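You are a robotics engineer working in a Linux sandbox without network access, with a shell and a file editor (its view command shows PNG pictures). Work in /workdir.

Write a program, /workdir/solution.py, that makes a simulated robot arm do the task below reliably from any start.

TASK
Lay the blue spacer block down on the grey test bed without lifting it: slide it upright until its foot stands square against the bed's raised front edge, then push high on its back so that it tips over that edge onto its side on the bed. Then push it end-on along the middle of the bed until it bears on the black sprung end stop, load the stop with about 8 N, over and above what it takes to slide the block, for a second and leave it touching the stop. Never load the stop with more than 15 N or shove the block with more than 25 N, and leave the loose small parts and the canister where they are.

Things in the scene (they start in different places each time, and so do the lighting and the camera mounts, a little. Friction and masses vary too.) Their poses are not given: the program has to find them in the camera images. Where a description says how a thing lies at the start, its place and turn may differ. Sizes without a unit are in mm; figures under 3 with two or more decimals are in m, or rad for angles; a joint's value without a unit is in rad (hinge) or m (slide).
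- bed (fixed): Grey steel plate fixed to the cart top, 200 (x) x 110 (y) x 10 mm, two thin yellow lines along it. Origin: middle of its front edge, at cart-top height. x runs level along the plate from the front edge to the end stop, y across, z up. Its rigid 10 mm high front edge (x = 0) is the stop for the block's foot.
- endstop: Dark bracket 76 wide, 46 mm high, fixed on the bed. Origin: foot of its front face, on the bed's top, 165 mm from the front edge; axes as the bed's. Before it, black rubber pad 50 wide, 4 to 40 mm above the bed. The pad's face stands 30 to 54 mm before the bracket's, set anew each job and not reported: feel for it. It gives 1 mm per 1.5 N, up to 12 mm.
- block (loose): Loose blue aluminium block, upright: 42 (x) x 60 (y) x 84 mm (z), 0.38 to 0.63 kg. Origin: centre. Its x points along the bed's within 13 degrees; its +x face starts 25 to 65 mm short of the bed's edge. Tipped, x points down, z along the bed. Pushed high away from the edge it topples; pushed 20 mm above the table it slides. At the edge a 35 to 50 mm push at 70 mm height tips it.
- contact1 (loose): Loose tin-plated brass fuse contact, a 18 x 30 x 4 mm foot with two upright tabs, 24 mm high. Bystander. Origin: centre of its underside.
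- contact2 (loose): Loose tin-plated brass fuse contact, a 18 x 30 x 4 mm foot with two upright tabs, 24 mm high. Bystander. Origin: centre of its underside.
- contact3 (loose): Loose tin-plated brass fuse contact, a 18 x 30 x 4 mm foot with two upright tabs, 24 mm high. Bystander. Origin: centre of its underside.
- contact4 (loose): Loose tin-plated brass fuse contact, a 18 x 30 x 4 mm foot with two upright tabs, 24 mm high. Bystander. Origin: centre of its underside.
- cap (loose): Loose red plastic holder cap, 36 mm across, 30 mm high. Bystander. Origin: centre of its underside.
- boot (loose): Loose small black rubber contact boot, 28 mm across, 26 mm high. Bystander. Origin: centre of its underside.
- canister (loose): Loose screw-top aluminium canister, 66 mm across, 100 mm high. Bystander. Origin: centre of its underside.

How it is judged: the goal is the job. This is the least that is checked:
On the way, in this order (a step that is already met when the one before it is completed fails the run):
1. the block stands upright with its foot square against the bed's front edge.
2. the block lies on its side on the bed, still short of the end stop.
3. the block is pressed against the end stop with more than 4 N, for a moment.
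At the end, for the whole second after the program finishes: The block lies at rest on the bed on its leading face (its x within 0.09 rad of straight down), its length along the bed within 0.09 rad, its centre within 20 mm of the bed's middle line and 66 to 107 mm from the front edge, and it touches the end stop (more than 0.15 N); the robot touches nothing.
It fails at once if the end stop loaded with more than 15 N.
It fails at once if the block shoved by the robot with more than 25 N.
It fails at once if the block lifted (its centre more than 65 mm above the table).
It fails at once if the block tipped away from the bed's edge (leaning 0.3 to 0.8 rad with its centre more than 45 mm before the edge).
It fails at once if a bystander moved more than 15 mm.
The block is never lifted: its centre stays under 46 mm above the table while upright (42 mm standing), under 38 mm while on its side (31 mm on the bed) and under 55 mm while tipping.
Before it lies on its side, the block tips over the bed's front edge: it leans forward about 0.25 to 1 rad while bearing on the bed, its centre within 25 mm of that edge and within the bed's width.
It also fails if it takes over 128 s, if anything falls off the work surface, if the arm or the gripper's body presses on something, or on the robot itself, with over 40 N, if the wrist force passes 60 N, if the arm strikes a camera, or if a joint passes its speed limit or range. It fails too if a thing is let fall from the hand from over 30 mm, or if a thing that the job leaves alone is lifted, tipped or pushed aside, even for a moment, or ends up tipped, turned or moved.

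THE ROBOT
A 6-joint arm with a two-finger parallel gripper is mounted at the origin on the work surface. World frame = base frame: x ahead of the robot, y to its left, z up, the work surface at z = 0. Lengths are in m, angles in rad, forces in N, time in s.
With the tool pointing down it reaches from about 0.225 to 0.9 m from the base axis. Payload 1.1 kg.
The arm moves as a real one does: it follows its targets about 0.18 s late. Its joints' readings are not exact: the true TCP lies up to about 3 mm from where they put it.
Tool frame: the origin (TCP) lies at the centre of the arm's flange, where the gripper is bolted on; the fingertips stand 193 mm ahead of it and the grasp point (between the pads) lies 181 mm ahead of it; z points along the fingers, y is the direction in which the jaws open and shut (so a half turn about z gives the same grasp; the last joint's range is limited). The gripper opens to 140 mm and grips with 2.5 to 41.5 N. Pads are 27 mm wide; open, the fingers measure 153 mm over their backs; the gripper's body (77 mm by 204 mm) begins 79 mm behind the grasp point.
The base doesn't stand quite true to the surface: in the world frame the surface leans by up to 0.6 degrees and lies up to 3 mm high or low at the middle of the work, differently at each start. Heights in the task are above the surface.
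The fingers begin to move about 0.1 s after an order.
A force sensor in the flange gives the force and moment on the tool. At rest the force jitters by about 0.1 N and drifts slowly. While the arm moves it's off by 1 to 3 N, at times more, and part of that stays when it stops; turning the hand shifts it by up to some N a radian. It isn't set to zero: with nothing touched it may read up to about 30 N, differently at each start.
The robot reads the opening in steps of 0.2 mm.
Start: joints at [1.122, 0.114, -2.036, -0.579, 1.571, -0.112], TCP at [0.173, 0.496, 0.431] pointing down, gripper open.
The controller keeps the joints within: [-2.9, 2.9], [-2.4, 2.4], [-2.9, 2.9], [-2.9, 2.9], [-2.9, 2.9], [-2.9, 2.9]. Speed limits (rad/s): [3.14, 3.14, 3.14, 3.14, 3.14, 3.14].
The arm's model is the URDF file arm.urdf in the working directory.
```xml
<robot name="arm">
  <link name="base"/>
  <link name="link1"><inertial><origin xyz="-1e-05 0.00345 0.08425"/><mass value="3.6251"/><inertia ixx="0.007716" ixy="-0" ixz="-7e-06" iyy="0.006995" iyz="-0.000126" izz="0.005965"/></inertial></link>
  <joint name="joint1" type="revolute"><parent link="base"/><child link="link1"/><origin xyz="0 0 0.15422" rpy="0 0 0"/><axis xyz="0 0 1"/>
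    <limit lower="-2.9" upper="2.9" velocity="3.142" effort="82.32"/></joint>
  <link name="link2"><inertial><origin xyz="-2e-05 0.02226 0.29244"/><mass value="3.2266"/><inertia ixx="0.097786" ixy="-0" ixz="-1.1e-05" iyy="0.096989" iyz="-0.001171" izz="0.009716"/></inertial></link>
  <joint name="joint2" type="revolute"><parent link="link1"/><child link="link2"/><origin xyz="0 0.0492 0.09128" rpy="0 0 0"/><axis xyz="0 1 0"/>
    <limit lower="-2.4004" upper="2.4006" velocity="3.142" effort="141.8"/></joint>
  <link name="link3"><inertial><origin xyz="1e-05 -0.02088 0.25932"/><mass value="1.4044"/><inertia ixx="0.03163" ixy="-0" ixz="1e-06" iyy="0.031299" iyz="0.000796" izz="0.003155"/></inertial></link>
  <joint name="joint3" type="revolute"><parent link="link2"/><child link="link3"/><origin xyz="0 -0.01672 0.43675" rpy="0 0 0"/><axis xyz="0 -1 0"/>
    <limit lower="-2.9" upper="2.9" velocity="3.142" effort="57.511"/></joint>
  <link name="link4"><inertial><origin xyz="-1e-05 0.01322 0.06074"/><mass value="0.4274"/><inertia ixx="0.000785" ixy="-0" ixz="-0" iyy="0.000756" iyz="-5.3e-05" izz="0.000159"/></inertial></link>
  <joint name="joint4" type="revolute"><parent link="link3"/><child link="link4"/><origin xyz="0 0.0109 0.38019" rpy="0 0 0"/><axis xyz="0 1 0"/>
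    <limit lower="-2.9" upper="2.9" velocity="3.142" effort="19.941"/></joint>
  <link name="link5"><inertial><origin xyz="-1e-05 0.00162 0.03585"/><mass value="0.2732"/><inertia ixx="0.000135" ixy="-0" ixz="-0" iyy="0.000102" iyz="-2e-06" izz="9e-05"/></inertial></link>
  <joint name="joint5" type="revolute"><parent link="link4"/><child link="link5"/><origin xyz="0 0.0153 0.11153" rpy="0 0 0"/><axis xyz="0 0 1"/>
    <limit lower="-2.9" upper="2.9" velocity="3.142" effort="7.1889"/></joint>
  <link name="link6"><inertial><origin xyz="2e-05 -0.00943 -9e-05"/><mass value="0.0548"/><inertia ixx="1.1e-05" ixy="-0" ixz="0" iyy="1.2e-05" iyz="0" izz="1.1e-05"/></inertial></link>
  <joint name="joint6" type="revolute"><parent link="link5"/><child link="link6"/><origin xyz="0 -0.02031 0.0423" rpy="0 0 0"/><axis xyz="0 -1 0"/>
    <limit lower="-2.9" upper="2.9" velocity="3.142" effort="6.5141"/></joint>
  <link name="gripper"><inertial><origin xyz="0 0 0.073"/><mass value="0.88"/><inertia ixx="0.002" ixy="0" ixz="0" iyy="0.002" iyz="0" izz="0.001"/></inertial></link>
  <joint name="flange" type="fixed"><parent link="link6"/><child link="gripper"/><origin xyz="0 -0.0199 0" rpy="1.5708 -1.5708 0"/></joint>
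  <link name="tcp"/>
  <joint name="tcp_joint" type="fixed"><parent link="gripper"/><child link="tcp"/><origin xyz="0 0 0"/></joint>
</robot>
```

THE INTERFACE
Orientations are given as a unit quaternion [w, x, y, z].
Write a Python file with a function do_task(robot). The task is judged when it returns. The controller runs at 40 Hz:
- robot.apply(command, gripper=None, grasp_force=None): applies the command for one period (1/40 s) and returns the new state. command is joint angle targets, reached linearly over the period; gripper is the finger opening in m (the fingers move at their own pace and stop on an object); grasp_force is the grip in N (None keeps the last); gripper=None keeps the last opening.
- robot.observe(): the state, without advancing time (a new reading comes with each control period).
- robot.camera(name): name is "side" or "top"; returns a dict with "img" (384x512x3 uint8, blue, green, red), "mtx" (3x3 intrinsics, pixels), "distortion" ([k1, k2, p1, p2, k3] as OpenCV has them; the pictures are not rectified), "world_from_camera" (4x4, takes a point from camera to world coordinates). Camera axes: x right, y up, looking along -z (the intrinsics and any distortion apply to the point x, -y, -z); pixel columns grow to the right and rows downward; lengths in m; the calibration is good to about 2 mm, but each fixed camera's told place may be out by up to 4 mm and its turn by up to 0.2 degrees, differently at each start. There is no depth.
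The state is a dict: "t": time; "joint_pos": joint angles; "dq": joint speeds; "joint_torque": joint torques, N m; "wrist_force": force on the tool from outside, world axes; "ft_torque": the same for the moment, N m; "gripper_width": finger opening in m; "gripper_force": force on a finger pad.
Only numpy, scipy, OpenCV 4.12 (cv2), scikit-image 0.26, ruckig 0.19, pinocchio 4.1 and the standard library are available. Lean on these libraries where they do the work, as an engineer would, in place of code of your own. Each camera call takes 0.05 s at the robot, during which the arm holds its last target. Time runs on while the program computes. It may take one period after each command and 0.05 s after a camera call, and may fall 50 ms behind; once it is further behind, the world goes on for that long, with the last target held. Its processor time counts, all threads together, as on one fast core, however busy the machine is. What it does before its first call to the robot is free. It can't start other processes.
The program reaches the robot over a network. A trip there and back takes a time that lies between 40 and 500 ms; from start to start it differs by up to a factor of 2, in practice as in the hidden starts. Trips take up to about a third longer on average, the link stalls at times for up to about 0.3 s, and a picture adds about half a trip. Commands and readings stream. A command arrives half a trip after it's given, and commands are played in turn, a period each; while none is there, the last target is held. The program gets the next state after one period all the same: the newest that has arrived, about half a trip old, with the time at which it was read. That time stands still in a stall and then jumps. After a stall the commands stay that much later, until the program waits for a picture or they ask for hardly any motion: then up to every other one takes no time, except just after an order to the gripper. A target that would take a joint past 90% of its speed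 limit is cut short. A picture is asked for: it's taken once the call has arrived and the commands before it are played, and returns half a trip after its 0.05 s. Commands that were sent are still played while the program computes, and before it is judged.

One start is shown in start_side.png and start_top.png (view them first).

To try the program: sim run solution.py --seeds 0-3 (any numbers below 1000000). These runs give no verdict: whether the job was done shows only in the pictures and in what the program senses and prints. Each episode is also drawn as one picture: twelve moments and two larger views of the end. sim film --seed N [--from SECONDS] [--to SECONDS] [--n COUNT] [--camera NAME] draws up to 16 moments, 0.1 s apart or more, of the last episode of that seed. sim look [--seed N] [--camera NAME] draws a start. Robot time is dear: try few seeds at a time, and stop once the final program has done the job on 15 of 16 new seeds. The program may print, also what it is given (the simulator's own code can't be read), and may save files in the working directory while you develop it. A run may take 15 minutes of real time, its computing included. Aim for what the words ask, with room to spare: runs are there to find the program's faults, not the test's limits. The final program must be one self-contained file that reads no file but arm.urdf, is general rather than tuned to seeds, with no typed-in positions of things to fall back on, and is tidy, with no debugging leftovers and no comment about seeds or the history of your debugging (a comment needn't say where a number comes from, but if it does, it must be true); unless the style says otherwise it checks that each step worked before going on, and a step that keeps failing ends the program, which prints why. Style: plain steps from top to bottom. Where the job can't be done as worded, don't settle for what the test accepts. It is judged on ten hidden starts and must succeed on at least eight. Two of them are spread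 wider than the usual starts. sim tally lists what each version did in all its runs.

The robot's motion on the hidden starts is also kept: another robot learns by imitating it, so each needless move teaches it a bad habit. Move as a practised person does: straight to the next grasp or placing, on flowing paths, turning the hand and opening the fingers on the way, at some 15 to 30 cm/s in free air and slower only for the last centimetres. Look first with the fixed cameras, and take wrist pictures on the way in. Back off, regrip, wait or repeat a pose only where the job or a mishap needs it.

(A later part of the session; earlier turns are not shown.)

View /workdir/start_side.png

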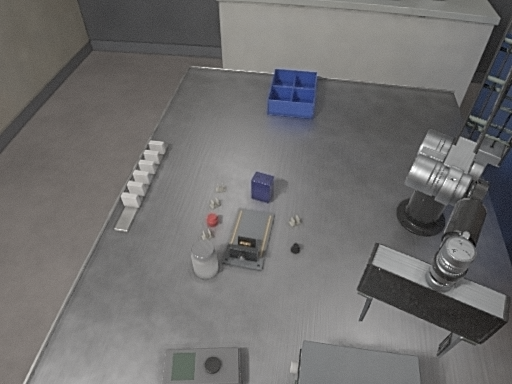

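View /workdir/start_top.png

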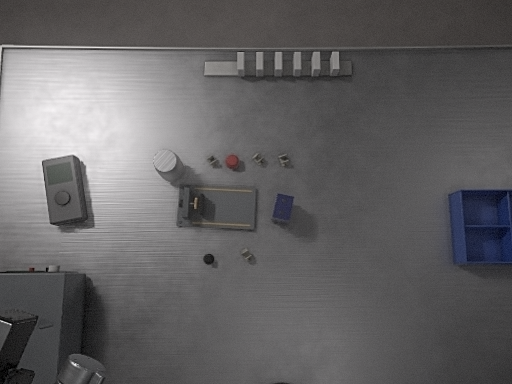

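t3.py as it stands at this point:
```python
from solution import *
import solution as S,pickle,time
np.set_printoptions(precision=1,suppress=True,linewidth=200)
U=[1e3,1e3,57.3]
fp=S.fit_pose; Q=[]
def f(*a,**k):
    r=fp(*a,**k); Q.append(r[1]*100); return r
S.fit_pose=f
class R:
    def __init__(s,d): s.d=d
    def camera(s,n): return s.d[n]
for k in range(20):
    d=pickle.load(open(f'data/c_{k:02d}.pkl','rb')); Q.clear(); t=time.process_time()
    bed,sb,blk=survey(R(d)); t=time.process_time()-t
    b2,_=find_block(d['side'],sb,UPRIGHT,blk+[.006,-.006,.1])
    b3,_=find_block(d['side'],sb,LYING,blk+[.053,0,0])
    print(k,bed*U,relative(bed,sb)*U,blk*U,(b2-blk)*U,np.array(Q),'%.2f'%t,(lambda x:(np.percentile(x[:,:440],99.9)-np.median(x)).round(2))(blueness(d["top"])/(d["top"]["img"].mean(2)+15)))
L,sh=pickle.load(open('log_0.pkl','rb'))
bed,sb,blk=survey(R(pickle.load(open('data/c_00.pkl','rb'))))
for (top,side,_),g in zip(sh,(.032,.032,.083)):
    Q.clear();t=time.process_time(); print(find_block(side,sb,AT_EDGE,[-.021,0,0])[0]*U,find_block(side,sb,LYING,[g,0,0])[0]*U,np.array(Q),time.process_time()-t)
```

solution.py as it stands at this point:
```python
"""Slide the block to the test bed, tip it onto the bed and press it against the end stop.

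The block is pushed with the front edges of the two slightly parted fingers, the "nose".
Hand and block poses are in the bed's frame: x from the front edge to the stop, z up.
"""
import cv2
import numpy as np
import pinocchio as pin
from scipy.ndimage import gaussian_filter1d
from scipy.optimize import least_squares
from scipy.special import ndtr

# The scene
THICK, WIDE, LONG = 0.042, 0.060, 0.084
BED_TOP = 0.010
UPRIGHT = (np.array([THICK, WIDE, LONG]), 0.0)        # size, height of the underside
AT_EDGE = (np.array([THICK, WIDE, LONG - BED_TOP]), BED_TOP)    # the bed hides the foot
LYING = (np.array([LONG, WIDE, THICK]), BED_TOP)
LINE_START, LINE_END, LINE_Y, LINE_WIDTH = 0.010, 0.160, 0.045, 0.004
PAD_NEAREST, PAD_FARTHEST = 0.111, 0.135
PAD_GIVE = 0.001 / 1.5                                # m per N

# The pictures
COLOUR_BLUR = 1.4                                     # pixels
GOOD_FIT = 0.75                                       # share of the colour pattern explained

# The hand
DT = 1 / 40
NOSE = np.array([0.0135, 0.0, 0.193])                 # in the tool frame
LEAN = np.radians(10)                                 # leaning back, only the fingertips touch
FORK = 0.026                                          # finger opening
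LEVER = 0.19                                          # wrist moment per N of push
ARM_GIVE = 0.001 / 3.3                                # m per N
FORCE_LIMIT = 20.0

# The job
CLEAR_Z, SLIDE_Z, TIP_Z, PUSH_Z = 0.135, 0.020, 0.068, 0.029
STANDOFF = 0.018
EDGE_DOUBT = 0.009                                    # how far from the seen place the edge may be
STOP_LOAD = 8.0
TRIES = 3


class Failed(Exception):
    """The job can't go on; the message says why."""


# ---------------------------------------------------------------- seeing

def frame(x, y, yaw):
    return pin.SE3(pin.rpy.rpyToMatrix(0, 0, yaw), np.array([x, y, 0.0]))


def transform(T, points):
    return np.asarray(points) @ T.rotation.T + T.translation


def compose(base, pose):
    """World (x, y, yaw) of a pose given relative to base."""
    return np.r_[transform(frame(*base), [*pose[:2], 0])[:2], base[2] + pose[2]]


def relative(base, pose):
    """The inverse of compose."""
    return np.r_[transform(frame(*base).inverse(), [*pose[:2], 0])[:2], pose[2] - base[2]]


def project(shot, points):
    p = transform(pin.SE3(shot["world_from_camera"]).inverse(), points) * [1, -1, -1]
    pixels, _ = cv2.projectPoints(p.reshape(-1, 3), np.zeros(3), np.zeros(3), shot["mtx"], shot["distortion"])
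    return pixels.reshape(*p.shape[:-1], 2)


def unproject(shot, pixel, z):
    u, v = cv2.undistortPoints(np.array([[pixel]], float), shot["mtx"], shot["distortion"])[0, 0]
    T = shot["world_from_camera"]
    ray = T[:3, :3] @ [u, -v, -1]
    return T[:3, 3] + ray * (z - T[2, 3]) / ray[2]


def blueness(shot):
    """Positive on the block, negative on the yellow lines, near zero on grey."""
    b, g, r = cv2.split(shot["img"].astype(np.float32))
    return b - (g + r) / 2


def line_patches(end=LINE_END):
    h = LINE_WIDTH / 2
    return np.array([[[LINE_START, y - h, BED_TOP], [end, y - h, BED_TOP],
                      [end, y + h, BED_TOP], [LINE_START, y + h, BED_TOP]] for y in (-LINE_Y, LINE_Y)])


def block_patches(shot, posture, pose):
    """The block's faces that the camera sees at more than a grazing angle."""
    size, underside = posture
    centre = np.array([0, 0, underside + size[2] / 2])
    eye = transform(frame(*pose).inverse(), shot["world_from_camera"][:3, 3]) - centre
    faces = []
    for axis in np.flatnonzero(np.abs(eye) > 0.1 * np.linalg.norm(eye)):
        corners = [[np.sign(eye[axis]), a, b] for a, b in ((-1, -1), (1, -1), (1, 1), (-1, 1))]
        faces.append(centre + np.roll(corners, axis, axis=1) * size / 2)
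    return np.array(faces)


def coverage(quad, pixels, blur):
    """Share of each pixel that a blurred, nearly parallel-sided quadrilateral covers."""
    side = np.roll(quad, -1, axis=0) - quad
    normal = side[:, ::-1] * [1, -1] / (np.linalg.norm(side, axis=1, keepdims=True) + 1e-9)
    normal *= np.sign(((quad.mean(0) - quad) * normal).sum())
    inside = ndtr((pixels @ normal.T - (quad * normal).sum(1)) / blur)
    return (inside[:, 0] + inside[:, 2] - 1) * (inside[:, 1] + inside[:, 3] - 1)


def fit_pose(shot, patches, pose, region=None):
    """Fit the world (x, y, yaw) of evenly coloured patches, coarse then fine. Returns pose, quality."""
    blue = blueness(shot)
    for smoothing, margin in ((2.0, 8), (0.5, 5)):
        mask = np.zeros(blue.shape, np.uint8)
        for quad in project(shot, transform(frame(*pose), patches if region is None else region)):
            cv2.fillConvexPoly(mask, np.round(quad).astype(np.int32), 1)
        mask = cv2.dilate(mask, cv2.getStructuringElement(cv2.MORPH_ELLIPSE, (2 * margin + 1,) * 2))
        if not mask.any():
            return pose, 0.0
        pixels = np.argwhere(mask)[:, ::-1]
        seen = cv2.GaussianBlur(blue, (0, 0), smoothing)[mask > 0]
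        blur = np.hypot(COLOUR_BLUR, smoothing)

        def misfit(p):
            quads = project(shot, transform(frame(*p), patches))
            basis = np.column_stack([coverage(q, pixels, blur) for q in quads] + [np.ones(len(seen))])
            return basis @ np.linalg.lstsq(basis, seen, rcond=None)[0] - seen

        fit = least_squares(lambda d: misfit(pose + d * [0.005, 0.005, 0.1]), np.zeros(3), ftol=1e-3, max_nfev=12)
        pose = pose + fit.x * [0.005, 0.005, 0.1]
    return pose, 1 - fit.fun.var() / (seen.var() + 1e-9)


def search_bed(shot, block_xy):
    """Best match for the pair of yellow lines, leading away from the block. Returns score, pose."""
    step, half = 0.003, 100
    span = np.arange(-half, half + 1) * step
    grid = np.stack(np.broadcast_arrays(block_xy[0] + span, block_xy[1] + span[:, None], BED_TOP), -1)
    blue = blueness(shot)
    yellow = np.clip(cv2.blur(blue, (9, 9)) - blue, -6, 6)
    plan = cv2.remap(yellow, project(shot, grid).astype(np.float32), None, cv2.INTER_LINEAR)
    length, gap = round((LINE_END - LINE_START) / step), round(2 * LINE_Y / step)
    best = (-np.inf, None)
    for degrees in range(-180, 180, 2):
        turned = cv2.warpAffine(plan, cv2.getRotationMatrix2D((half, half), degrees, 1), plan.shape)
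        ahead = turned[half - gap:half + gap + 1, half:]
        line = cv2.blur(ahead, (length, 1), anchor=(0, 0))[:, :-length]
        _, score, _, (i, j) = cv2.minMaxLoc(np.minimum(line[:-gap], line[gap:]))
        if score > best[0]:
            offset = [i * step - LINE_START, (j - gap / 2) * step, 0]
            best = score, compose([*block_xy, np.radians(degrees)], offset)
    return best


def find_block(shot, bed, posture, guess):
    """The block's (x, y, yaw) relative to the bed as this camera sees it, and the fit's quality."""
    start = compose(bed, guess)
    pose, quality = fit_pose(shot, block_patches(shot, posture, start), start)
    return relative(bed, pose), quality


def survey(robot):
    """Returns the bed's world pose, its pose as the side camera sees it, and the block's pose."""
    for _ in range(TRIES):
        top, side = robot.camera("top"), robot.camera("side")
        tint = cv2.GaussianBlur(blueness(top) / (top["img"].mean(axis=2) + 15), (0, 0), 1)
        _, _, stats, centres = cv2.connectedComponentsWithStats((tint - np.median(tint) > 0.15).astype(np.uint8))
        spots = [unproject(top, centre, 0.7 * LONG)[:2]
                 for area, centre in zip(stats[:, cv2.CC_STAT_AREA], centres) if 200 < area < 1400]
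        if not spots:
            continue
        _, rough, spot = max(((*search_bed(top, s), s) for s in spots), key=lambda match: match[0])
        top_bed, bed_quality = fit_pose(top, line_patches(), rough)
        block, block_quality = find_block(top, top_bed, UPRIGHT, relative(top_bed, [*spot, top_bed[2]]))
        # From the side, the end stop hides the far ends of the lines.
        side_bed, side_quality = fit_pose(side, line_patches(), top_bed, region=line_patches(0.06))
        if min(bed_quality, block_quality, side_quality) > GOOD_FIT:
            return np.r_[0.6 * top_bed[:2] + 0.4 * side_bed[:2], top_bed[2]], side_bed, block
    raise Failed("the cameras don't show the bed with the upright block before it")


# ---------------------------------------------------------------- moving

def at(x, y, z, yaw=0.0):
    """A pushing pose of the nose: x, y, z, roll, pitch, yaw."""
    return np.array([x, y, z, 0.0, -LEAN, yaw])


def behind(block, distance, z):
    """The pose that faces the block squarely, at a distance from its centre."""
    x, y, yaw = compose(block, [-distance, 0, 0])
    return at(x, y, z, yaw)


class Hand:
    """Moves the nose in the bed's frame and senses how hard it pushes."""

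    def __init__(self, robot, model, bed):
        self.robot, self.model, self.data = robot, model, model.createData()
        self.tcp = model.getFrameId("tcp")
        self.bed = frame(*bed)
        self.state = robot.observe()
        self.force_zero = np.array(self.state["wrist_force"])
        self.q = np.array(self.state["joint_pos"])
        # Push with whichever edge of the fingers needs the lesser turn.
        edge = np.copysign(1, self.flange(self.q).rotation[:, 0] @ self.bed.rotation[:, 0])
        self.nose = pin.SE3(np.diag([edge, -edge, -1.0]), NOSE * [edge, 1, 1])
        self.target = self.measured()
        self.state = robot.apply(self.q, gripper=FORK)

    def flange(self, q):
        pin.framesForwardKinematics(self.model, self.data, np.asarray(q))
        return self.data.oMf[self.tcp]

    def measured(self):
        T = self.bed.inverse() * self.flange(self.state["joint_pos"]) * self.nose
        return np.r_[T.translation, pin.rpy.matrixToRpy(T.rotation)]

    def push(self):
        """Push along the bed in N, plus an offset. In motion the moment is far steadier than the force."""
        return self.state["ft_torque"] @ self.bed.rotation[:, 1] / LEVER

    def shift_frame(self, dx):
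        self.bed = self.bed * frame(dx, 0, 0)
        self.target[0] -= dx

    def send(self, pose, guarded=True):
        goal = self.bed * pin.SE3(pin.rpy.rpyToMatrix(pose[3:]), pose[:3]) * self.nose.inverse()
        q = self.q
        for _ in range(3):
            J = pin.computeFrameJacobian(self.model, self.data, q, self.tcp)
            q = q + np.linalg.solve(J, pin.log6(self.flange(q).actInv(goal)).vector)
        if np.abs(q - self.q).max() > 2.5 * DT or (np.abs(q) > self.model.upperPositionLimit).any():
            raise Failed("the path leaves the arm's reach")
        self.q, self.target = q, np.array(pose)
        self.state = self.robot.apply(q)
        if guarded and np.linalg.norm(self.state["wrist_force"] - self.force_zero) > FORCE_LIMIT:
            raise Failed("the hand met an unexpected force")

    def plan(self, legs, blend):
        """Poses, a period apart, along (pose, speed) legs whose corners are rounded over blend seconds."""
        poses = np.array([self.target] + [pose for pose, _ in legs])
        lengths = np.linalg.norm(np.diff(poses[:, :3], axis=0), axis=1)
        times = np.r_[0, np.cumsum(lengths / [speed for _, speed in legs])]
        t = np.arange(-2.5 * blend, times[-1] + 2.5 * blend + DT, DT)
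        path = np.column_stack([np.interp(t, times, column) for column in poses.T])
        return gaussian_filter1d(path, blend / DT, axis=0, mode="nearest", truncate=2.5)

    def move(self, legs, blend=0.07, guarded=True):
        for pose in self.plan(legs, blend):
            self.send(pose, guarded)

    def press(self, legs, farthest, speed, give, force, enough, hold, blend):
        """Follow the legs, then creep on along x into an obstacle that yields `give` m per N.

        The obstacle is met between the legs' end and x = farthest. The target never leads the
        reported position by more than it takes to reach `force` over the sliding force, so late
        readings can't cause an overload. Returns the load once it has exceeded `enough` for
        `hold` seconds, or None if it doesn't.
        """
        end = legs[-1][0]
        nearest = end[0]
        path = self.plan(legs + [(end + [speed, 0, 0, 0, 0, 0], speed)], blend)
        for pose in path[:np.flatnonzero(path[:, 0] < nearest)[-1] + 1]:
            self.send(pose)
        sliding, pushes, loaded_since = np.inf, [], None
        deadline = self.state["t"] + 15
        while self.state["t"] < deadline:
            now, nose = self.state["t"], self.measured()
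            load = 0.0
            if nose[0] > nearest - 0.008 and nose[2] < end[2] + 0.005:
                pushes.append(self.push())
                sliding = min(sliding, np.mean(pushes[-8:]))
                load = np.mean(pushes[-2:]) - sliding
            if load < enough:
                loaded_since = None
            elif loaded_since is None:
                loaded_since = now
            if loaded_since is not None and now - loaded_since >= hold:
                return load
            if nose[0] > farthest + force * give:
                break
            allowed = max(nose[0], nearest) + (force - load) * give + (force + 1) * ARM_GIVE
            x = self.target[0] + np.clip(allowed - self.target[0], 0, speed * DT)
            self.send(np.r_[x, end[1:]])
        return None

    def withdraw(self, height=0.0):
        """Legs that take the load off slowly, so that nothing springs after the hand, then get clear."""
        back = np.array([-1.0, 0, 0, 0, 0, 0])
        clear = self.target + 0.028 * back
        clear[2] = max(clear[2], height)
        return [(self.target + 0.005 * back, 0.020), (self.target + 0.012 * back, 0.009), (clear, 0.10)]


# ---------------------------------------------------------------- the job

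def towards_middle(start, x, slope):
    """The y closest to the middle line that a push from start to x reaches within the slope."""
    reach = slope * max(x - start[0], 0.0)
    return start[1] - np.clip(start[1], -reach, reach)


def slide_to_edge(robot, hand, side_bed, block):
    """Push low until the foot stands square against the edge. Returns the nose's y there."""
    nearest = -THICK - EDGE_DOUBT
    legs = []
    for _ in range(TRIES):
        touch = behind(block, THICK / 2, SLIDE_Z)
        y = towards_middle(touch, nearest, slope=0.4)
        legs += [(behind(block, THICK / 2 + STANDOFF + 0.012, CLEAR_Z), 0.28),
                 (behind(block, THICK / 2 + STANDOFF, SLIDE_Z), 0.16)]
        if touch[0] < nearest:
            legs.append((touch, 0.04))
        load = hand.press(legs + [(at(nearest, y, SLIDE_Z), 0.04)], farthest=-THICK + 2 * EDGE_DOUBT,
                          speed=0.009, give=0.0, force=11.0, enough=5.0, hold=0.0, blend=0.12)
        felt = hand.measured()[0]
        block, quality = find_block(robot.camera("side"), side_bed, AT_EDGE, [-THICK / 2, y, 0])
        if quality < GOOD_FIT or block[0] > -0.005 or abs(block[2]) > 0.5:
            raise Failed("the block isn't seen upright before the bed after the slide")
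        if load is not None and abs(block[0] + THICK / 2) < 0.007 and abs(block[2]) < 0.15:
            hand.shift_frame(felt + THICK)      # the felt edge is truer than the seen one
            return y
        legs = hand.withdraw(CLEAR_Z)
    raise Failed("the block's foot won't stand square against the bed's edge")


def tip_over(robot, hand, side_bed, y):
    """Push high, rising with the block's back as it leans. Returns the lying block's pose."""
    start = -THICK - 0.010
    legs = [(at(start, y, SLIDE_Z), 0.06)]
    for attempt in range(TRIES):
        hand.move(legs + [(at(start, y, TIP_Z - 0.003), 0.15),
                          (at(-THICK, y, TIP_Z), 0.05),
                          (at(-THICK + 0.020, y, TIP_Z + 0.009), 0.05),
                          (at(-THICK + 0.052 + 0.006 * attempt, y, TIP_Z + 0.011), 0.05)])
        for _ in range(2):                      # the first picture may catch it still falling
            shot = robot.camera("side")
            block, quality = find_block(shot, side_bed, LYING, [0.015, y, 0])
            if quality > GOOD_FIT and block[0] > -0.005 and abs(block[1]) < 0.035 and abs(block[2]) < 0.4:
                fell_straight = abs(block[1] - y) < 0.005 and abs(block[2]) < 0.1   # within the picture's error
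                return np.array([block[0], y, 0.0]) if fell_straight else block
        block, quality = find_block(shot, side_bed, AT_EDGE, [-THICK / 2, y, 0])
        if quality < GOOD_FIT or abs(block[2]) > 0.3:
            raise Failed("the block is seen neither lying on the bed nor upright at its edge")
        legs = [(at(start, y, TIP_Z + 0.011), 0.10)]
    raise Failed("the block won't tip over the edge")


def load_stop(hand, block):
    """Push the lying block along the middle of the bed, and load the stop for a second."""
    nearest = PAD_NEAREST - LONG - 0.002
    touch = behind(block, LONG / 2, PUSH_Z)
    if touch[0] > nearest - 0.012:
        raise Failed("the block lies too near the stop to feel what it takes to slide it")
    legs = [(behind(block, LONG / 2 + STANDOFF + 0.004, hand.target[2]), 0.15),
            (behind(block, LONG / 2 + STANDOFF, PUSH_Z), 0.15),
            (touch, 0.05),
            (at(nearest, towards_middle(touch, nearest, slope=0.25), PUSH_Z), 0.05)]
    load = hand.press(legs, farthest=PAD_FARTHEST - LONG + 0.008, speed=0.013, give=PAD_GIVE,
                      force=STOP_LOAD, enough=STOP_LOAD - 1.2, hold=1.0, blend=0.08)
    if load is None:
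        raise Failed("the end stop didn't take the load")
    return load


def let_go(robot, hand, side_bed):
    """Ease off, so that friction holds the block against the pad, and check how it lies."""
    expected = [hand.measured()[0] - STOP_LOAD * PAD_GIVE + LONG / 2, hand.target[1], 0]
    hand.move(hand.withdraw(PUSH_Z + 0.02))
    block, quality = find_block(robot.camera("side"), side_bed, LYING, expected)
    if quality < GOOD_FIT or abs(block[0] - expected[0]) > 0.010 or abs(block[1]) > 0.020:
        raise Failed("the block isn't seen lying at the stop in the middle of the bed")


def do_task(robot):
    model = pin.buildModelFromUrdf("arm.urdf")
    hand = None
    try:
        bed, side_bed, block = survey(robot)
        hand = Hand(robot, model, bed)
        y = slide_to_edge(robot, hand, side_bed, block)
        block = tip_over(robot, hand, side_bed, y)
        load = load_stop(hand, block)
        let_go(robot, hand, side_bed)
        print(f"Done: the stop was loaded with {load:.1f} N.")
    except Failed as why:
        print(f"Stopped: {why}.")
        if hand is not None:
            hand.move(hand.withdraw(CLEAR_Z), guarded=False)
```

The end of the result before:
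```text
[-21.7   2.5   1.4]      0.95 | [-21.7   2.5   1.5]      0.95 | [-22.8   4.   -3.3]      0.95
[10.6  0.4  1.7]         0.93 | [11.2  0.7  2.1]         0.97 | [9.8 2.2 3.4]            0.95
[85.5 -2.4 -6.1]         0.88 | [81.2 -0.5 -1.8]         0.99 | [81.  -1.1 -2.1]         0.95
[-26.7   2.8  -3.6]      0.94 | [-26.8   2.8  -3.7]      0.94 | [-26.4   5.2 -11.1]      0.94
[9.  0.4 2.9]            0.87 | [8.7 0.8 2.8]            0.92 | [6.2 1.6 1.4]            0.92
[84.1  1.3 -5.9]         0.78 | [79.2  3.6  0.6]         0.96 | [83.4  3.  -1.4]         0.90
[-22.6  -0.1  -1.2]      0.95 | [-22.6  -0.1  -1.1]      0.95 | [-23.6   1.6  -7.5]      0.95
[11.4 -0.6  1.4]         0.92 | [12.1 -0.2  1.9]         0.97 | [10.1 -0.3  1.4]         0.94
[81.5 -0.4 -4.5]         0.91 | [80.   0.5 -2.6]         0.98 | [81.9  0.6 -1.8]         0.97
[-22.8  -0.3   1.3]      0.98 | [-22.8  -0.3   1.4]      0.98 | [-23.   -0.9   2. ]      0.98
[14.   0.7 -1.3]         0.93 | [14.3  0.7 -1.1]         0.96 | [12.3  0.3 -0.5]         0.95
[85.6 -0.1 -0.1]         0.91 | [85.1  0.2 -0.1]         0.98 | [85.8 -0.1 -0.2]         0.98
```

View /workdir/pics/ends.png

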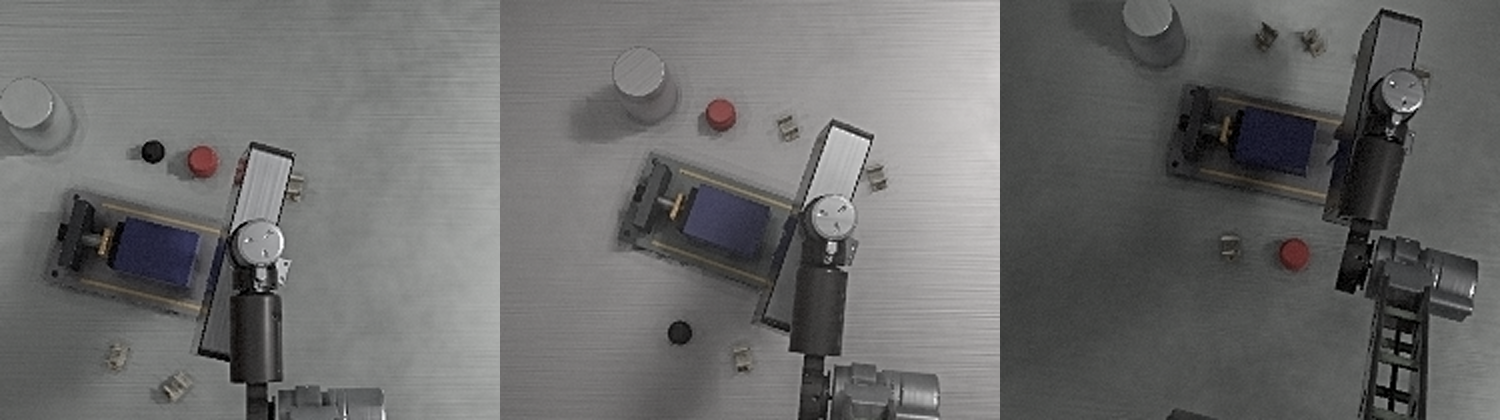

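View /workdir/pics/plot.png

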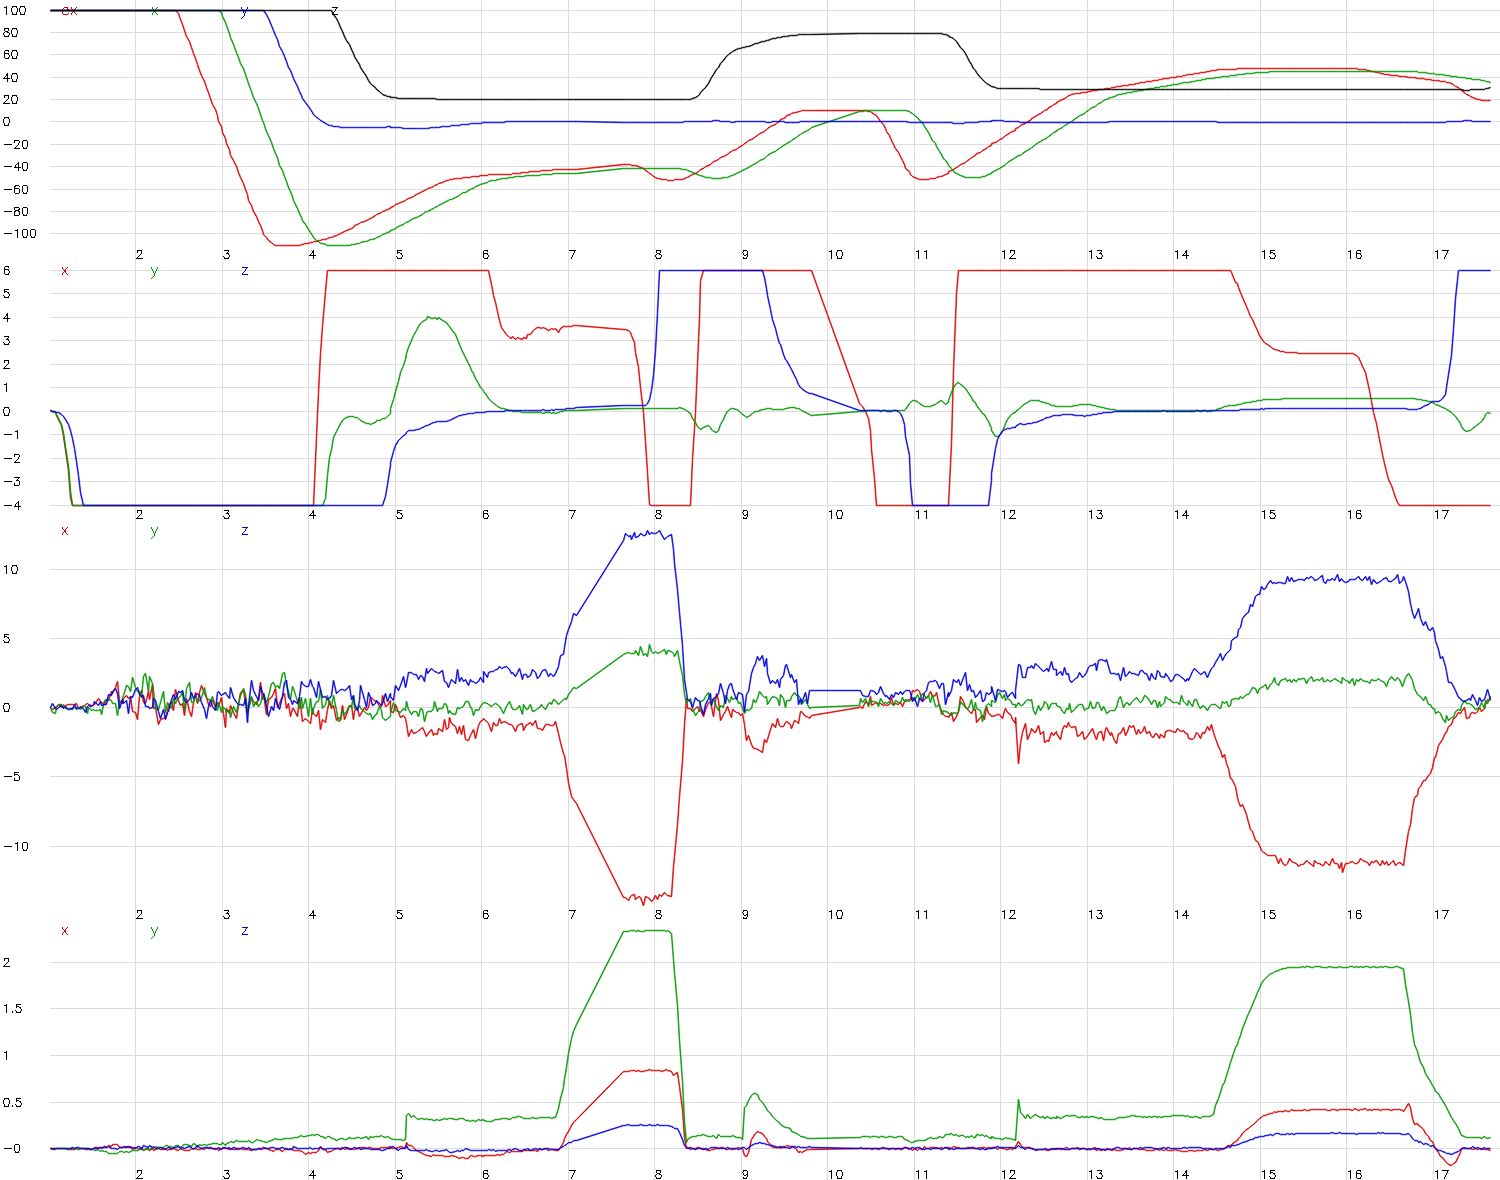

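```bash
cd /workdir; python3 - <<'E'
s=open('solution.py').read()
def rep(a,b):
    global s
    assert s.count(a)==1,a
    s=s.replace(a,b)
rep('''    """Positive on the block, negative on the yellow lines, near zero on grey."""
    b, g, r = cv2.split(shot["img"].astype(np.float32))
    return b - (g + r) / 2
''','''    """Positive on the block, negative on the yellow lines, near zero on grey."""
    b, g, r = cv2.split(shot["img"].astype(np.float32))
    blue = b - (g + r) / 2
    return blue - np.median(blue[::4, ::4])
''')
rep('''def fit_pose(shot, patches, pose, region=None):
    """Fit the world (x, y, yaw) of evenly coloured patches, coarse then fine. Returns pose, quality."""
    blue = blueness(shot)
''','''def fit_pose(shot, colour, patches, pose, region=None):
    """Fit the world (x, y, yaw) of even patches to a colour map, coarse then fine. Returns pose, quality."""
''')
rep('np.zeros(blue.shape, np.uint8)','np.zeros(colour.shape, np.uint8)')
rep('cv2.GaussianBlur(blue, (0, 0), smoothing)','cv2.GaussianBlur(colour, (0, 0), smoothing)')
rep('''        fit = least_squares(lambda d: misfit(pose + d * [0.005, 0.005, 0.1]), np.zeros(3), ftol=1e-3, max_nfev=12)
        pose = pose + fit.x * [0.005, 0.005, 0.1]
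''','''        fit = least_squares(lambda d: misfit(pose + d * scale), np.zeros(3), ftol=1e-3, max_nfev=12)
        pose = pose + fit.x * scale
''')
rep('''    for smoothing, margin in''','''    scale = np.array([0.005, 0.005, 0.1])
    for smoothing, margin in''')
rep('''    pose, quality = fit_pose(shot, block_patches''','''    blue = np.maximum(blueness(shot), 0)        # keeps the lines and the stop's brass out of the fit
    pose, quality = fit_pose(shot, blue, block_patches''')
rep('fit_pose(top, line_patches(), rough)','fit_pose(top, blueness(top), line_patches(), rough)')
rep('fit_pose(side, line_patches(), top_bed, region=line_patches(0.06))','fit_pose(side, blueness(side), line_patches(), top_bed, line_patches(0.06))')
rep('(tint - np.median(tint) > 0.15)','(tint > 0.15)')
rep('GOOD_FIT = 0.75','GOOD_FIT = 0.65')
rep('0.001 / 3.3','0.001 / 3.5')
rep('FORCE_LIMIT = 20.0','FORCE_LIMIT = 23.0')
rep('EDGE_DOUBT = 0.009','EDGE_DOUBT = 0.008')
rep('force=11.0, enough=5.0','force=8.5, enough=3.0')
rep('abs(block[0] + THICK / 2) < 0.007','abs(block[0] + THICK / 2) < 0.010')
rep('''    if quality < GOOD_FIT or abs(block[0] - expected[0]) > 0.010 or abs(block[1]) > 0.020:
        raise Failed("the block isn't seen lying at the stop in the middle of the bed")
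''','''    error = np.abs(block - [expected[0], 0, 0])
    if quality < GOOD_FIT or (error > [0.010, 0.020, 0.09]).any():
        raise Failed("the block isn't seen lying straight at the stop in the middle of the bed")
    return block
''')
rep('''        let_go(robot, hand, side_bed)
        print(f"Done: the stop was loaded with {load:.1f} N.")''','''        x, y, yaw = let_go(robot, hand, side_bed)
        print(f"Done: the stop was loaded with {load:.1f} N. The block lies {1000 * x:.0f} mm from the edge, "
              f"{1000 * y:+.0f} mm off the middle, turned {yaw:+.2f} rad.")''')
rep('''            allowed = max''','''            # The arm gives way under the whole push: the load and some 1 N of sliding friction.
            allowed = max''')
open('solution.py','w').write(s)
E
sed -i '/^L,sh=/,$d' t3.py; OMP_NUM_THREADS=1 python3 t3.py | cut -c1-120
cat > t6.py <<'E'
from solution import *
import itertools
m=pin.buildModelFromUrdf('arm.urdf')
class R:
    def __init__(s): s.q=np.array([1.122,0.114,-2.036,-0.579,1.571,-0.112]); s.Q=[]
    def observe(s): return dict(joint_pos=s.q,wrist_force=np.zeros(3),t=0)
    def apply(s,q,gripper=None): s.q=q; s.Q.append(q); return s.observe()
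worst=0;mq=0
for x,y,a,b in itertools.product((.38,.75),(-.18,.2),(52,128),(-.25,.25)):
    r=R(); h=Hand(r,m,[x,y,np.radians(a)]); blk=[-.09,0,b]
    h.move([(behind(blk,.051,CLEAR_Z),.28),(behind(blk,.039,SLIDE_Z),.16),(at(.06,0,.03),.05)],.12)
    Q=np.array(r.Q); worst=max(worst,np.abs(np.diff(Q,axis=0)).max()*40); mq=np.maximum(mq,np.abs(Q).max(0))
print(worst,mq)
E
python3 t6.py; sim run solution.py --seeds 100-103
```

```text
0 [585.3 -82.7  70.4] [ 0.3  3.6 -0. ] [-55.9  10.2   4.9] [-0.9  0.9  1.8] [95.1 96.2 90.  97.1 93.6] 0.47 0.41
1 [629.1  48.8 107.9] [-3.  -1.7  0.3] [-73.4  -1.6  -2.9] [-0.8 -0.4  1.3] [95.2 97.3 95.1 97.2 97.8] 0.27 0.37
2 [614.1 -40.1  73.4] [ 3.7  0.9 -0.5] [-64.9   6.4 -11.1] [1.  0.9 0.6] [94.8 97.4 87.6 96.1 87.9] 0.22 0.46
3 [561.3  26.2  93.3] [ 2.7  0.5 -0.1] [-80.2  -0.1  -9.6] [-3.1 -0.1  0.8] [93.5 96.7 95.7 97.9 95.9] 0.21 0.39
4 [510.  -23.1  73. ] [-2.9 -0.4  0.5] [-62.9  -3.2  -8.2] [ 0.   1.3 -5. ] [95.5 96.1 93.9 97.5 79.7] 0.20 0.29
5 [510.  -17.2  81.1] [ 2.9 -0.3  0.1] [-82.2  -2.5 -11.7] [1.  1.4 1.9] [95.5 96.5 93.2 96.9 91.7] 0.20 0.41
6 [641.3  43.8  85. ] [ 0.6 -1.  -0.2] [-50.6   3.3  -4.5] [ 0.3  0.6 -2.2] [95.7 96.6 93.8 95.8 87.9] 0.21 0.3
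7 [564.  120.7  78.9] [2.  0.3 0.2] [-75.8  10.4   8.8] [-0.9 -0.2 -1. ] [94.4 97.3 94.5 97.9 92.4] 0.21 0.34
8 [651.9 -47.9 101.5] [-0.1  1.   0.2] [-53.5  -1.9  -3.9] [-0.3 -0.   3.5] [94.8 96.6 94.9 97.4 86.4] 0.23 0.36
9 [482.2  65.4 101. ] [ 5.7  1.7 -0.1] [-58.7  10.1  10. ] [-2.5 -2.7  1.2] [95.7 96.8 94.7 97.4 95.5] 0.21 0.4
10 [501.7 -59.6  75.7] [3.2 2.  0.3] [-66.   -9.2   7.4] [-1.5  1.8  1. ] [94.9 95.2 92.5 96.4 95.6] 0.21 0.39
11 [510.9  81.8  71.2] [ 2.6 -4.1 -0.2] [-78.6  11.1  -8.9] [-0.1 -0.4 -4.4] [95.7 96.9 93.8 97.4 80.5] 0.21 0.4
12 [451.  112.7  77. ] [ 0.4 -1.7 -0. ] [-72.2  -5.3  -9.7] [-5.1  1.6  4.4] [96.  96.7 92.6 95.4 90.9] 0.21 0.41
13 [577.9 -56.8  80.4] [-2.3  4.1 -0. ] [-82.2  11.2 -12.9] [-1.5  1.2  1.5] [95.  97.3 88.6 97.2 90.7] 0.21 0.34
14 [496.1  45.8 104.6] [-1.9 -1.4 -0.3] [-61.4   2.1   5. ] [-0.8 -2.2 -3.1] [95.9 96.1 95.1 96.9 90.5] 0.20 0.3
15 [465.2  59.7  71.7] [2.3 1.8 0.1] [-65.1  -7.8  -4.3] [0.2 2.3 0.2] [95.9 96.8 95.3 97.  87.1] 0.19 0.22
16 [602.2   4.3  83.9] [ 0.9 -3.9  0.5] [-62.  -10.6   9. ] [-3.3  0.6  0.9] [95.2 97.1 93.4 97.2 92.1] 0.19 0.38
17 [484.6  40.8  84.6] [-3.8 -3.6  0.2] [-77.6  -2.5   2.4] [-1.1  0.7 -0.4] [95.4 96.3 93.8 96.6 95.2] 0.20 0.35
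18 [467.4  -8.3  73.1] [1.7 0.7 0. ] [-51.2   2.5   2. ] [0.2 0.9 0.3] [96.  96.7 93.7 96.4 87.7] 0.20 0.34
19 [547.4  56.3  72.4] [0.6 0.6 0. ] [-73.7   5.7   0.9] [-1.1  1.6  1.9] [95.7 97.2 92.9 95.6 92.2] 0.20 0.37
seed 100: ran (22.82 s, 0.19 s of it while the program computed)
  peaks (forces smoothed over 0.04 s; joint_speed as a share of its limit): {'wrist_N': 11.91, 'joint_speed': 0.25}
  printed:
    Done: the stop was loaded with 8.1 N. The block lies 88 mm from the edge, +1 mm off the middle, turned -0.03 rad.
seed 101: ran (21.92 s, 0.26 s of it while the program computed)
  peaks (forces smoothed over 0.04 s; joint_speed as a share of its limit): {'wrist_N': 7.96, 'joint_speed': 0.28}
  printed:
    Done: the stop was loaded with 8.0 N. The block lies 88 mm from the edge, +2 mm off the middle, turned +0.02 rad.
seed 102: ran (20.18 s, 0.21 s of it while the program computed)
  peaks (forces smoothed over 0.04 s; joint_speed as a share of its limit): {'wrist_N': 9.66, 'joint_speed': 0.33}
  printed:
    Done: the stop was loaded with 8.4 N. The block lies 82 mm from the edge, +4 mm off the middle, turned +0.00 rad.
seed 103: ran (19.05 s, 0.25 s of it while the program computed)
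  peaks (forces smoothed over 0.04 s; joint_speed as a share of its limit): {'wrist_N': 8.34, 'joint_speed': 0.3}
  printed:
    Done: the stop was loaded with 8.3 N. The block lies 83 mm from the edge, -2 mm off the middle, turned +0.00 rad.
seed 100 drawn, picture: /workdir/pics/film_35_100.png
seed 101 drawn, picture: /workdir/pics/film_35_101.png
seed 102 drawn, picture: /workdir/pics/film_35_102.png
seed 103 drawn, picture: /workdir/pics/film_35_103.png
4 run
Traceback (most recent call last):
  File "/workdir/t6.py", line 11, in <module>
    h.move([(behind(blk,.051,CLEAR_Z),.28),(behind(blk,.039,SLIDE_Z),.16),(at(.06,0,.03),.05)],.12)
    ~~~~~~^^^^^^^^^^^^^^^^^^^^^^^^^^^^^^^^^^^^^^^^^^^^^^^^^^^^^^^^^^^^^^^^^^^^^^^^^^^^^^^^^^^^^^^^^
  File "/workdir/solution.py", line 257, in move
    self.send(pose, guarded)
    ~~~~~~~~~^^^^^^^^^^^^^^^
  File "/workdir/solution.py", line 240, in send
    raise Failed("the path leaves the arm's reach")
solution.Failed: the path leaves the arm's reach
```

```bash
cd /workdir; python3 - <<'E'
s=open('t6.py').read(); s=s[:s.index('worst=0')]
exec(s)
np.set_printoptions(precision=2,suppress=True)
for x in (.35,.4,.65,.7,.75):
  for y in(-.18,0,.2):
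    o=[]
    for a in (52,70,90,110,128):
      w=0
      for b in(-.25,.25):
        r=R(); h=Hand(r,m,[x,y,np.radians(a)]); blk=[-.09,0,b]
        try:
          h.move([(behind(blk,.051,CLEAR_Z),.28),(behind(blk,.039,SLIDE_Z),.16),(at(.06,0,.03),.05)],.12)
          w=max(w,np.abs(np.diff(r.Q,axis=0)).max()*40)
        except Failed: w=99; bad=(h.q,h.target)
      o.append(w)
    print(x,y,np.array(o), bad if max(o)==99 else '')
E
```

```text
0.35 -0.18 [ 1.45  1.3   1.27 99.   99.  ] (array([-0.57,  0.17, -2.21, -0.67,  1.61, -2.88]), array([-0.03, -0.05,  0.15,  0.  , -0.15,  0.08]))
0.35 0 [99.    1.23  1.24  1.28  1.34] (array([-0.79, -0.02, -2.89, -1.33,  1.74, -1.44]), array([-0.14,  0.01,  0.09,  0.  , -0.17, -0.25]))
0.35 0.2 [99.   99.    1.21  1.31  1.43] (array([-0.09,  0.28, -2.9 , -1.7 ,  1.72, -1.06]), array([-0.13,  0.01,  0.07,  0.  , -0.17, -0.25]))
0.4 -0.18 [ 1.25  1.17  1.18  1.21 99.  ] (array([-0.54,  0.28, -2.07, -0.63,  1.61, -2.89]), array([-0.05, -0.04,  0.15,  0.  , -0.16,  0.11]))
0.4 0 [1.26 1.1  1.15 1.2  1.28] 
0.4 0.2 [1.49 1.1  1.12 1.23 1.35] 
0.65 -0.18 [ 0.8   0.84  0.91  0.98 99.  ] (array([-0.44,  0.83, -1.15, -0.25,  1.61, -2.89]), array([-0.11, -0.01,  0.13,  0.  , -0.17,  0.22]))
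0.65 0 [0.72 0.79 0.88 0.97 1.06] 
0.65 0.2 [0.64 0.73 0.86 0.98 1.09] 
0.7 -0.18 [ 0.76  0.81  0.88  1.01 99.  ] (array([-0.42,  1.  , -0.84, -0.11,  1.61, -2.9 ]), array([-0.13, -0.01,  0.12,  0.  , -0.17,  0.24]))
0.7 0 [0.69 0.76 0.85 0.94 1.03] 
0.7 0.2 [0.61 0.71 0.83 0.95 1.05] 
0.75 -0.18 [0.72 0.82 0.99 1.22 1.49] 
0.75 0 [0.66 0.73 0.83 0.96 1.13] 
0.75 0.2 [0.59 0.69 0.81 0.92 1.08]
```

```bash
cd /workdir; sim run solution.py --seeds 104-109 | grep -v drawn
```

```text
seed 104: ran (21.19 s, 0.24 s of it while the program computed)
  peaks (forces smoothed over 0.04 s; joint_speed as a share of its limit): {'wrist_N': 12.59, 'joint_speed': 0.24}
  printed:
    Done: the stop was loaded with 8.3 N. The block lies 94 mm from the edge, +3 mm off the middle, turned -0.03 rad.
seed 105: ran (20.18 s, 0.28 s of it while the program computed)
  peaks (forces smoothed over 0.04 s; joint_speed as a share of its limit): {'wrist_N': 9.08, 'joint_speed': 0.25}
  printed:
    Done: the stop was loaded with 7.4 N. The block lies 80 mm from the edge, +0 mm off the middle, turned +0.01 rad.
seed 106: ran (20.71 s, 0.23 s of it while the program computed)
  peaks (forces smoothed over 0.04 s; joint_speed as a share of its limit): {'wrist_N': 9.97, 'joint_speed': 0.27}
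  printed:
    Done: the stop was loaded with 8.0 N. The block lies 80 mm from the edge, +0 mm off the middle, turned +0.01 rad.
seed 107: ran (23.91 s, 0.2 s of it while the program computed)
  peaks (forces smoothed over 0.04 s; joint_speed as a share of its limit): {'wrist_N': 8.39, 'joint_speed': 0.32}
  printed:
    Done: the stop was loaded with 8.5 N. The block lies 91 mm from the edge, -2 mm off the middle, turned -0.01 rad.
seed 108: ran (21.62 s, 0.19 s of it while the program computed)
  peaks (forces smoothed over 0.04 s; joint_speed as a share of its limit): {'wrist_N': 9.25, 'joint_speed': 0.31}
  printed:
    Done: the stop was loaded with 8.4 N. The block lies 90 mm from the edge, +2 mm off the middle, turned +0.01 rad.
seed 109: ran (21.09 s, 0.17 s of it while the program computed)
  peaks (forces smoothed over 0.04 s; joint_speed as a share of its limit): {'wrist_N': 10.34, 'joint_speed': 0.28}
  printed:
    Done: the stop was loaded with 8.3 N. The block lies 95 mm from the edge, +2 mm off the middle, turned +0.00 rad.
6 run
```

```bash
cd /workdir; sim run solution.py --seeds 110-115 | grep -v drawn; sim tally; python3 - <<'E'
import cv2,numpy as np,glob
ims=[cv2.resize(cv2.imread(glob.glob(f'/workdir/pics/film_*_{s}.png')[0])[770:1010,130:430],None,fx=1.3,fy=1.3,interpolation=cv2.INTER_CUBIC) for s in range(100,116)]
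cv2.imwrite('/workdir/pics/ends.png',np.vstack([np.hstack(ims[i:i+4]) for i in range(0,16,4)]))
E
awk 'length>120' solution.py; grep -n "WIDE\|LINE_WIDTH" solution.py | head
```

View /workdir/pics/ends.png

```text
seed 110: ran (22.37 s, 0.24 s of it while the program computed)
  peaks (forces smoothed over 0.04 s; joint_speed as a share of its limit): {'wrist_N': 7.87, 'joint_speed': 0.26}
  printed:
    Done: the stop was loaded with 7.4 N. The block lies 91 mm from the edge, +1 mm off the middle, turned -0.04 rad.
seed 111: ran (21.28 s, 0.33 s of it while the program computed)
  peaks (forces smoothed over 0.04 s; joint_speed as a share of its limit): {'wrist_N': 8.48, 'joint_speed': 0.32}
  printed:
    Done: the stop was loaded with 8.5 N. The block lies 77 mm from the edge, -2 mm off the middle, turned -0.01 rad.
seed 112: ran (20.03 s, 0.22 s of it while the program computed)
  peaks (forces smoothed over 0.04 s; joint_speed as a share of its limit): {'wrist_N': 13.77, 'joint_speed': 0.27}
  printed:
    Done: the stop was loaded with 8.5 N. The block lies 74 mm from the edge, +1 mm off the middle, turned -0.01 rad.
seed 113: ran (20.97 s, 0.33 s of it while the program computed)
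  peaks (forces smoothed over 0.04 s; joint_speed as a share of its limit): {'wrist_N': 8.46, 'joint_speed': 0.33}
  printed:
    Done: the stop was loaded with 8.6 N. The block lies 86 mm from the edge, -1 mm off the middle, turned -0.01 rad.
seed 114: ran (22.81 s, 0.07 s of it while the program computed)
  peaks (forces smoothed over 0.04 s; joint_speed as a share of its limit): {'wrist_N': 8.53, 'joint_speed': 0.33}
  printed:
    Done: the stop was loaded with 8.7 N. The block lies 93 mm from the edge, +1 mm off the middle, turned -0.00 rad.
seed 115: ran (20.17 s, 0.08 s of it while the program computed)
  peaks (forces smoothed over 0.04 s; joint_speed as a share of its limit): {'wrist_N': 8.34, 'joint_speed': 0.32}
  printed:
    Done: the stop was loaded with 8.4 N. The block lies 77 mm from the edge, -2 mm off the middle, turned -0.01 rad.
6 run
version 1, cap.py: 1 runs, on seeds 0; peak wrist force 0 N, highest fall 0 mm, largest shift of a thing to be left alone 0 mm
version 2, cap.py: 20 runs, on seeds 0-19; peak wrist force 0 N, highest fall 0 mm, largest shift of a thing to be left alone 0 mm
version 3, exp.py: 1 runs, on seeds 0; peak wrist force 12 N, highest fall 3 mm, largest shift of a thing to be left alone 0 mm
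version 4, dev.py: 3 runs, on seeds 1-3; peak wrist force 12 N, highest fall 2 mm, largest shift of a thing to be left alone 0 mm
version 5, dev2.py: 1 runs, on seeds 1; peak wrist force 8 N, highest fall 2 mm, largest shift of a thing to be left alone 0 mm
version 6, dev3.py: 1 runs, on seeds 4; peak wrist force 12 N, highest fall 2 mm, largest shift of a thing to be left alone 0 mm
version 7, dev.py: 4 runs, on seeds 9,12,15-16; peak wrist force 18 N, highest fall 3 mm, largest shift of a thing to be left alone 0 mm
version 8, solution.py as it stands: 16 runs, on seeds 100-115; peak wrist force 14 N, highest fall 3 mm, largest shift of a thing to be left alone 0 mm
14:THICK, WIDE, LONG = 0.042, 0.060, 0.084
16:UPRIGHT = (np.array([THICK, WIDE, LONG]), 0.0)        # size, height of the underside
17:AT_EDGE = (np.array([THICK, WIDE, LONG - BED_TOP]), BED_TOP)    # the bed hides the foot
18:LYING = (np.array([LONG, WIDE, THICK]), BED_TOP)
19:LINE_START, LINE_END, LINE_Y, LINE_WIDTH = 0.010, 0.160, 0.045, 0.004
89:    h = LINE_WIDTH / 2
```

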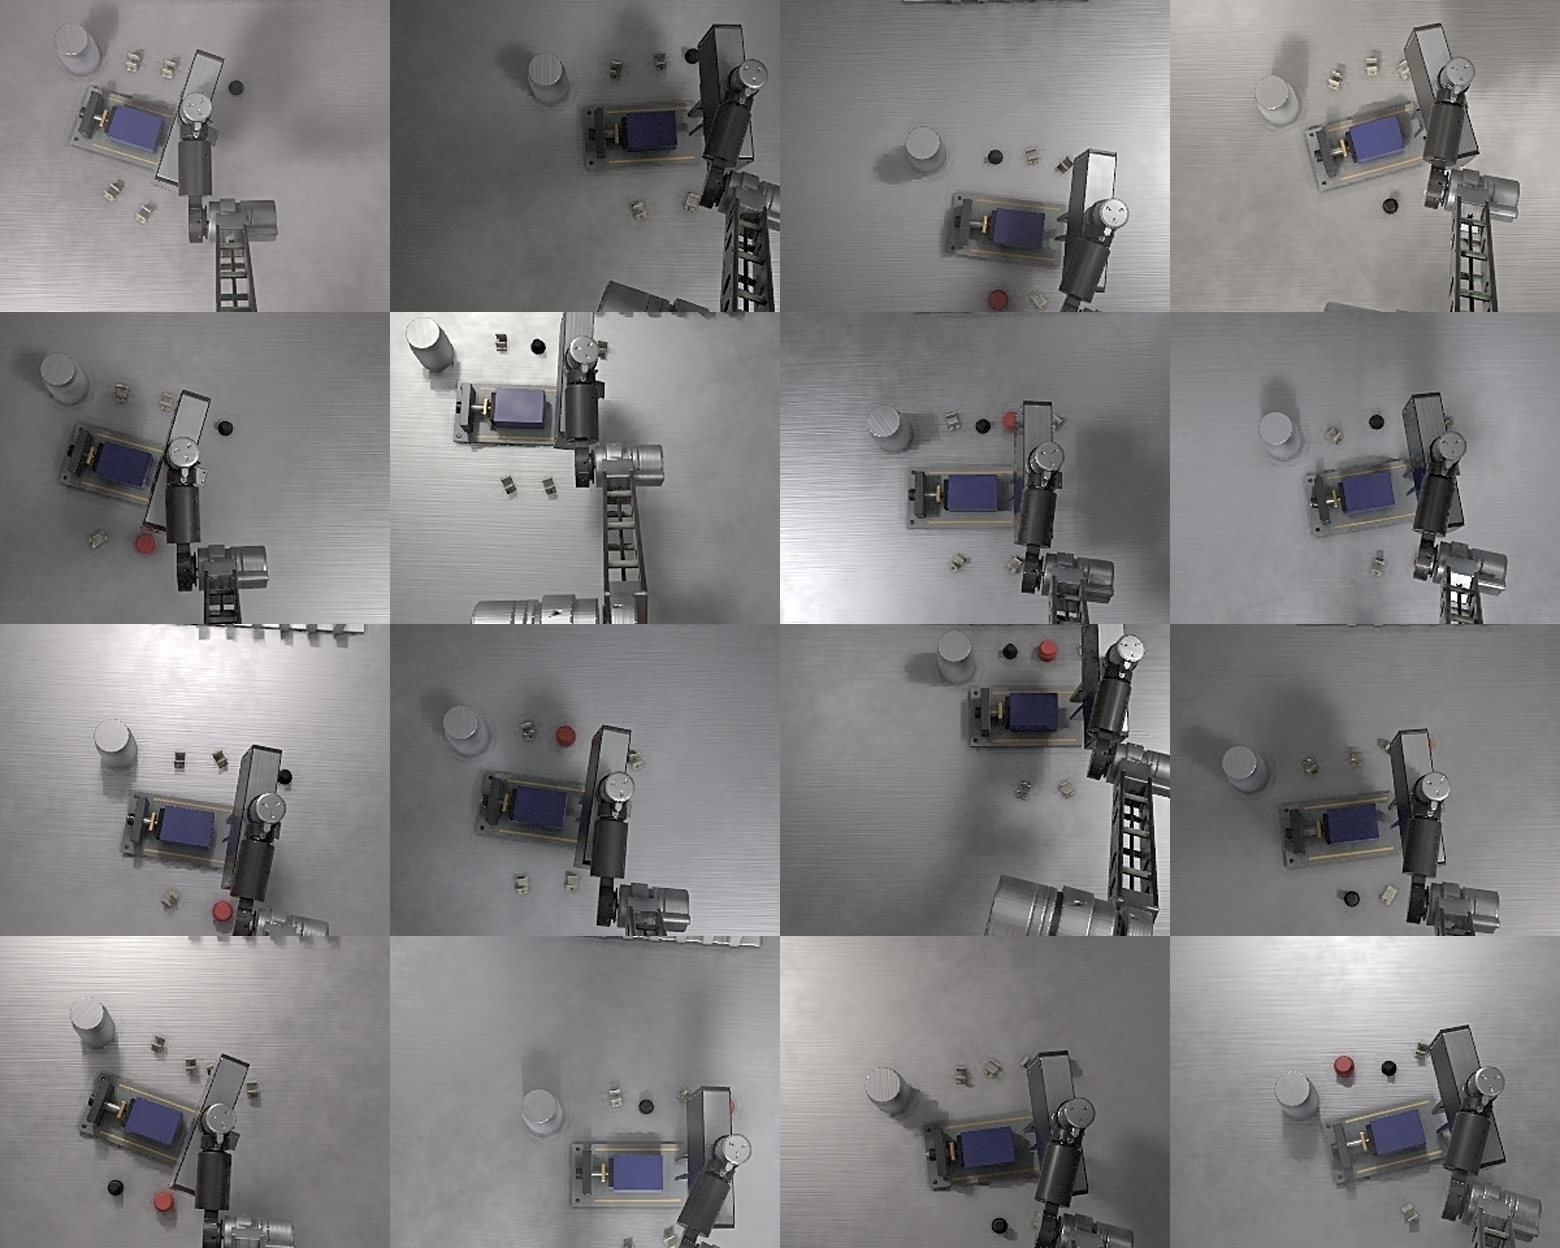

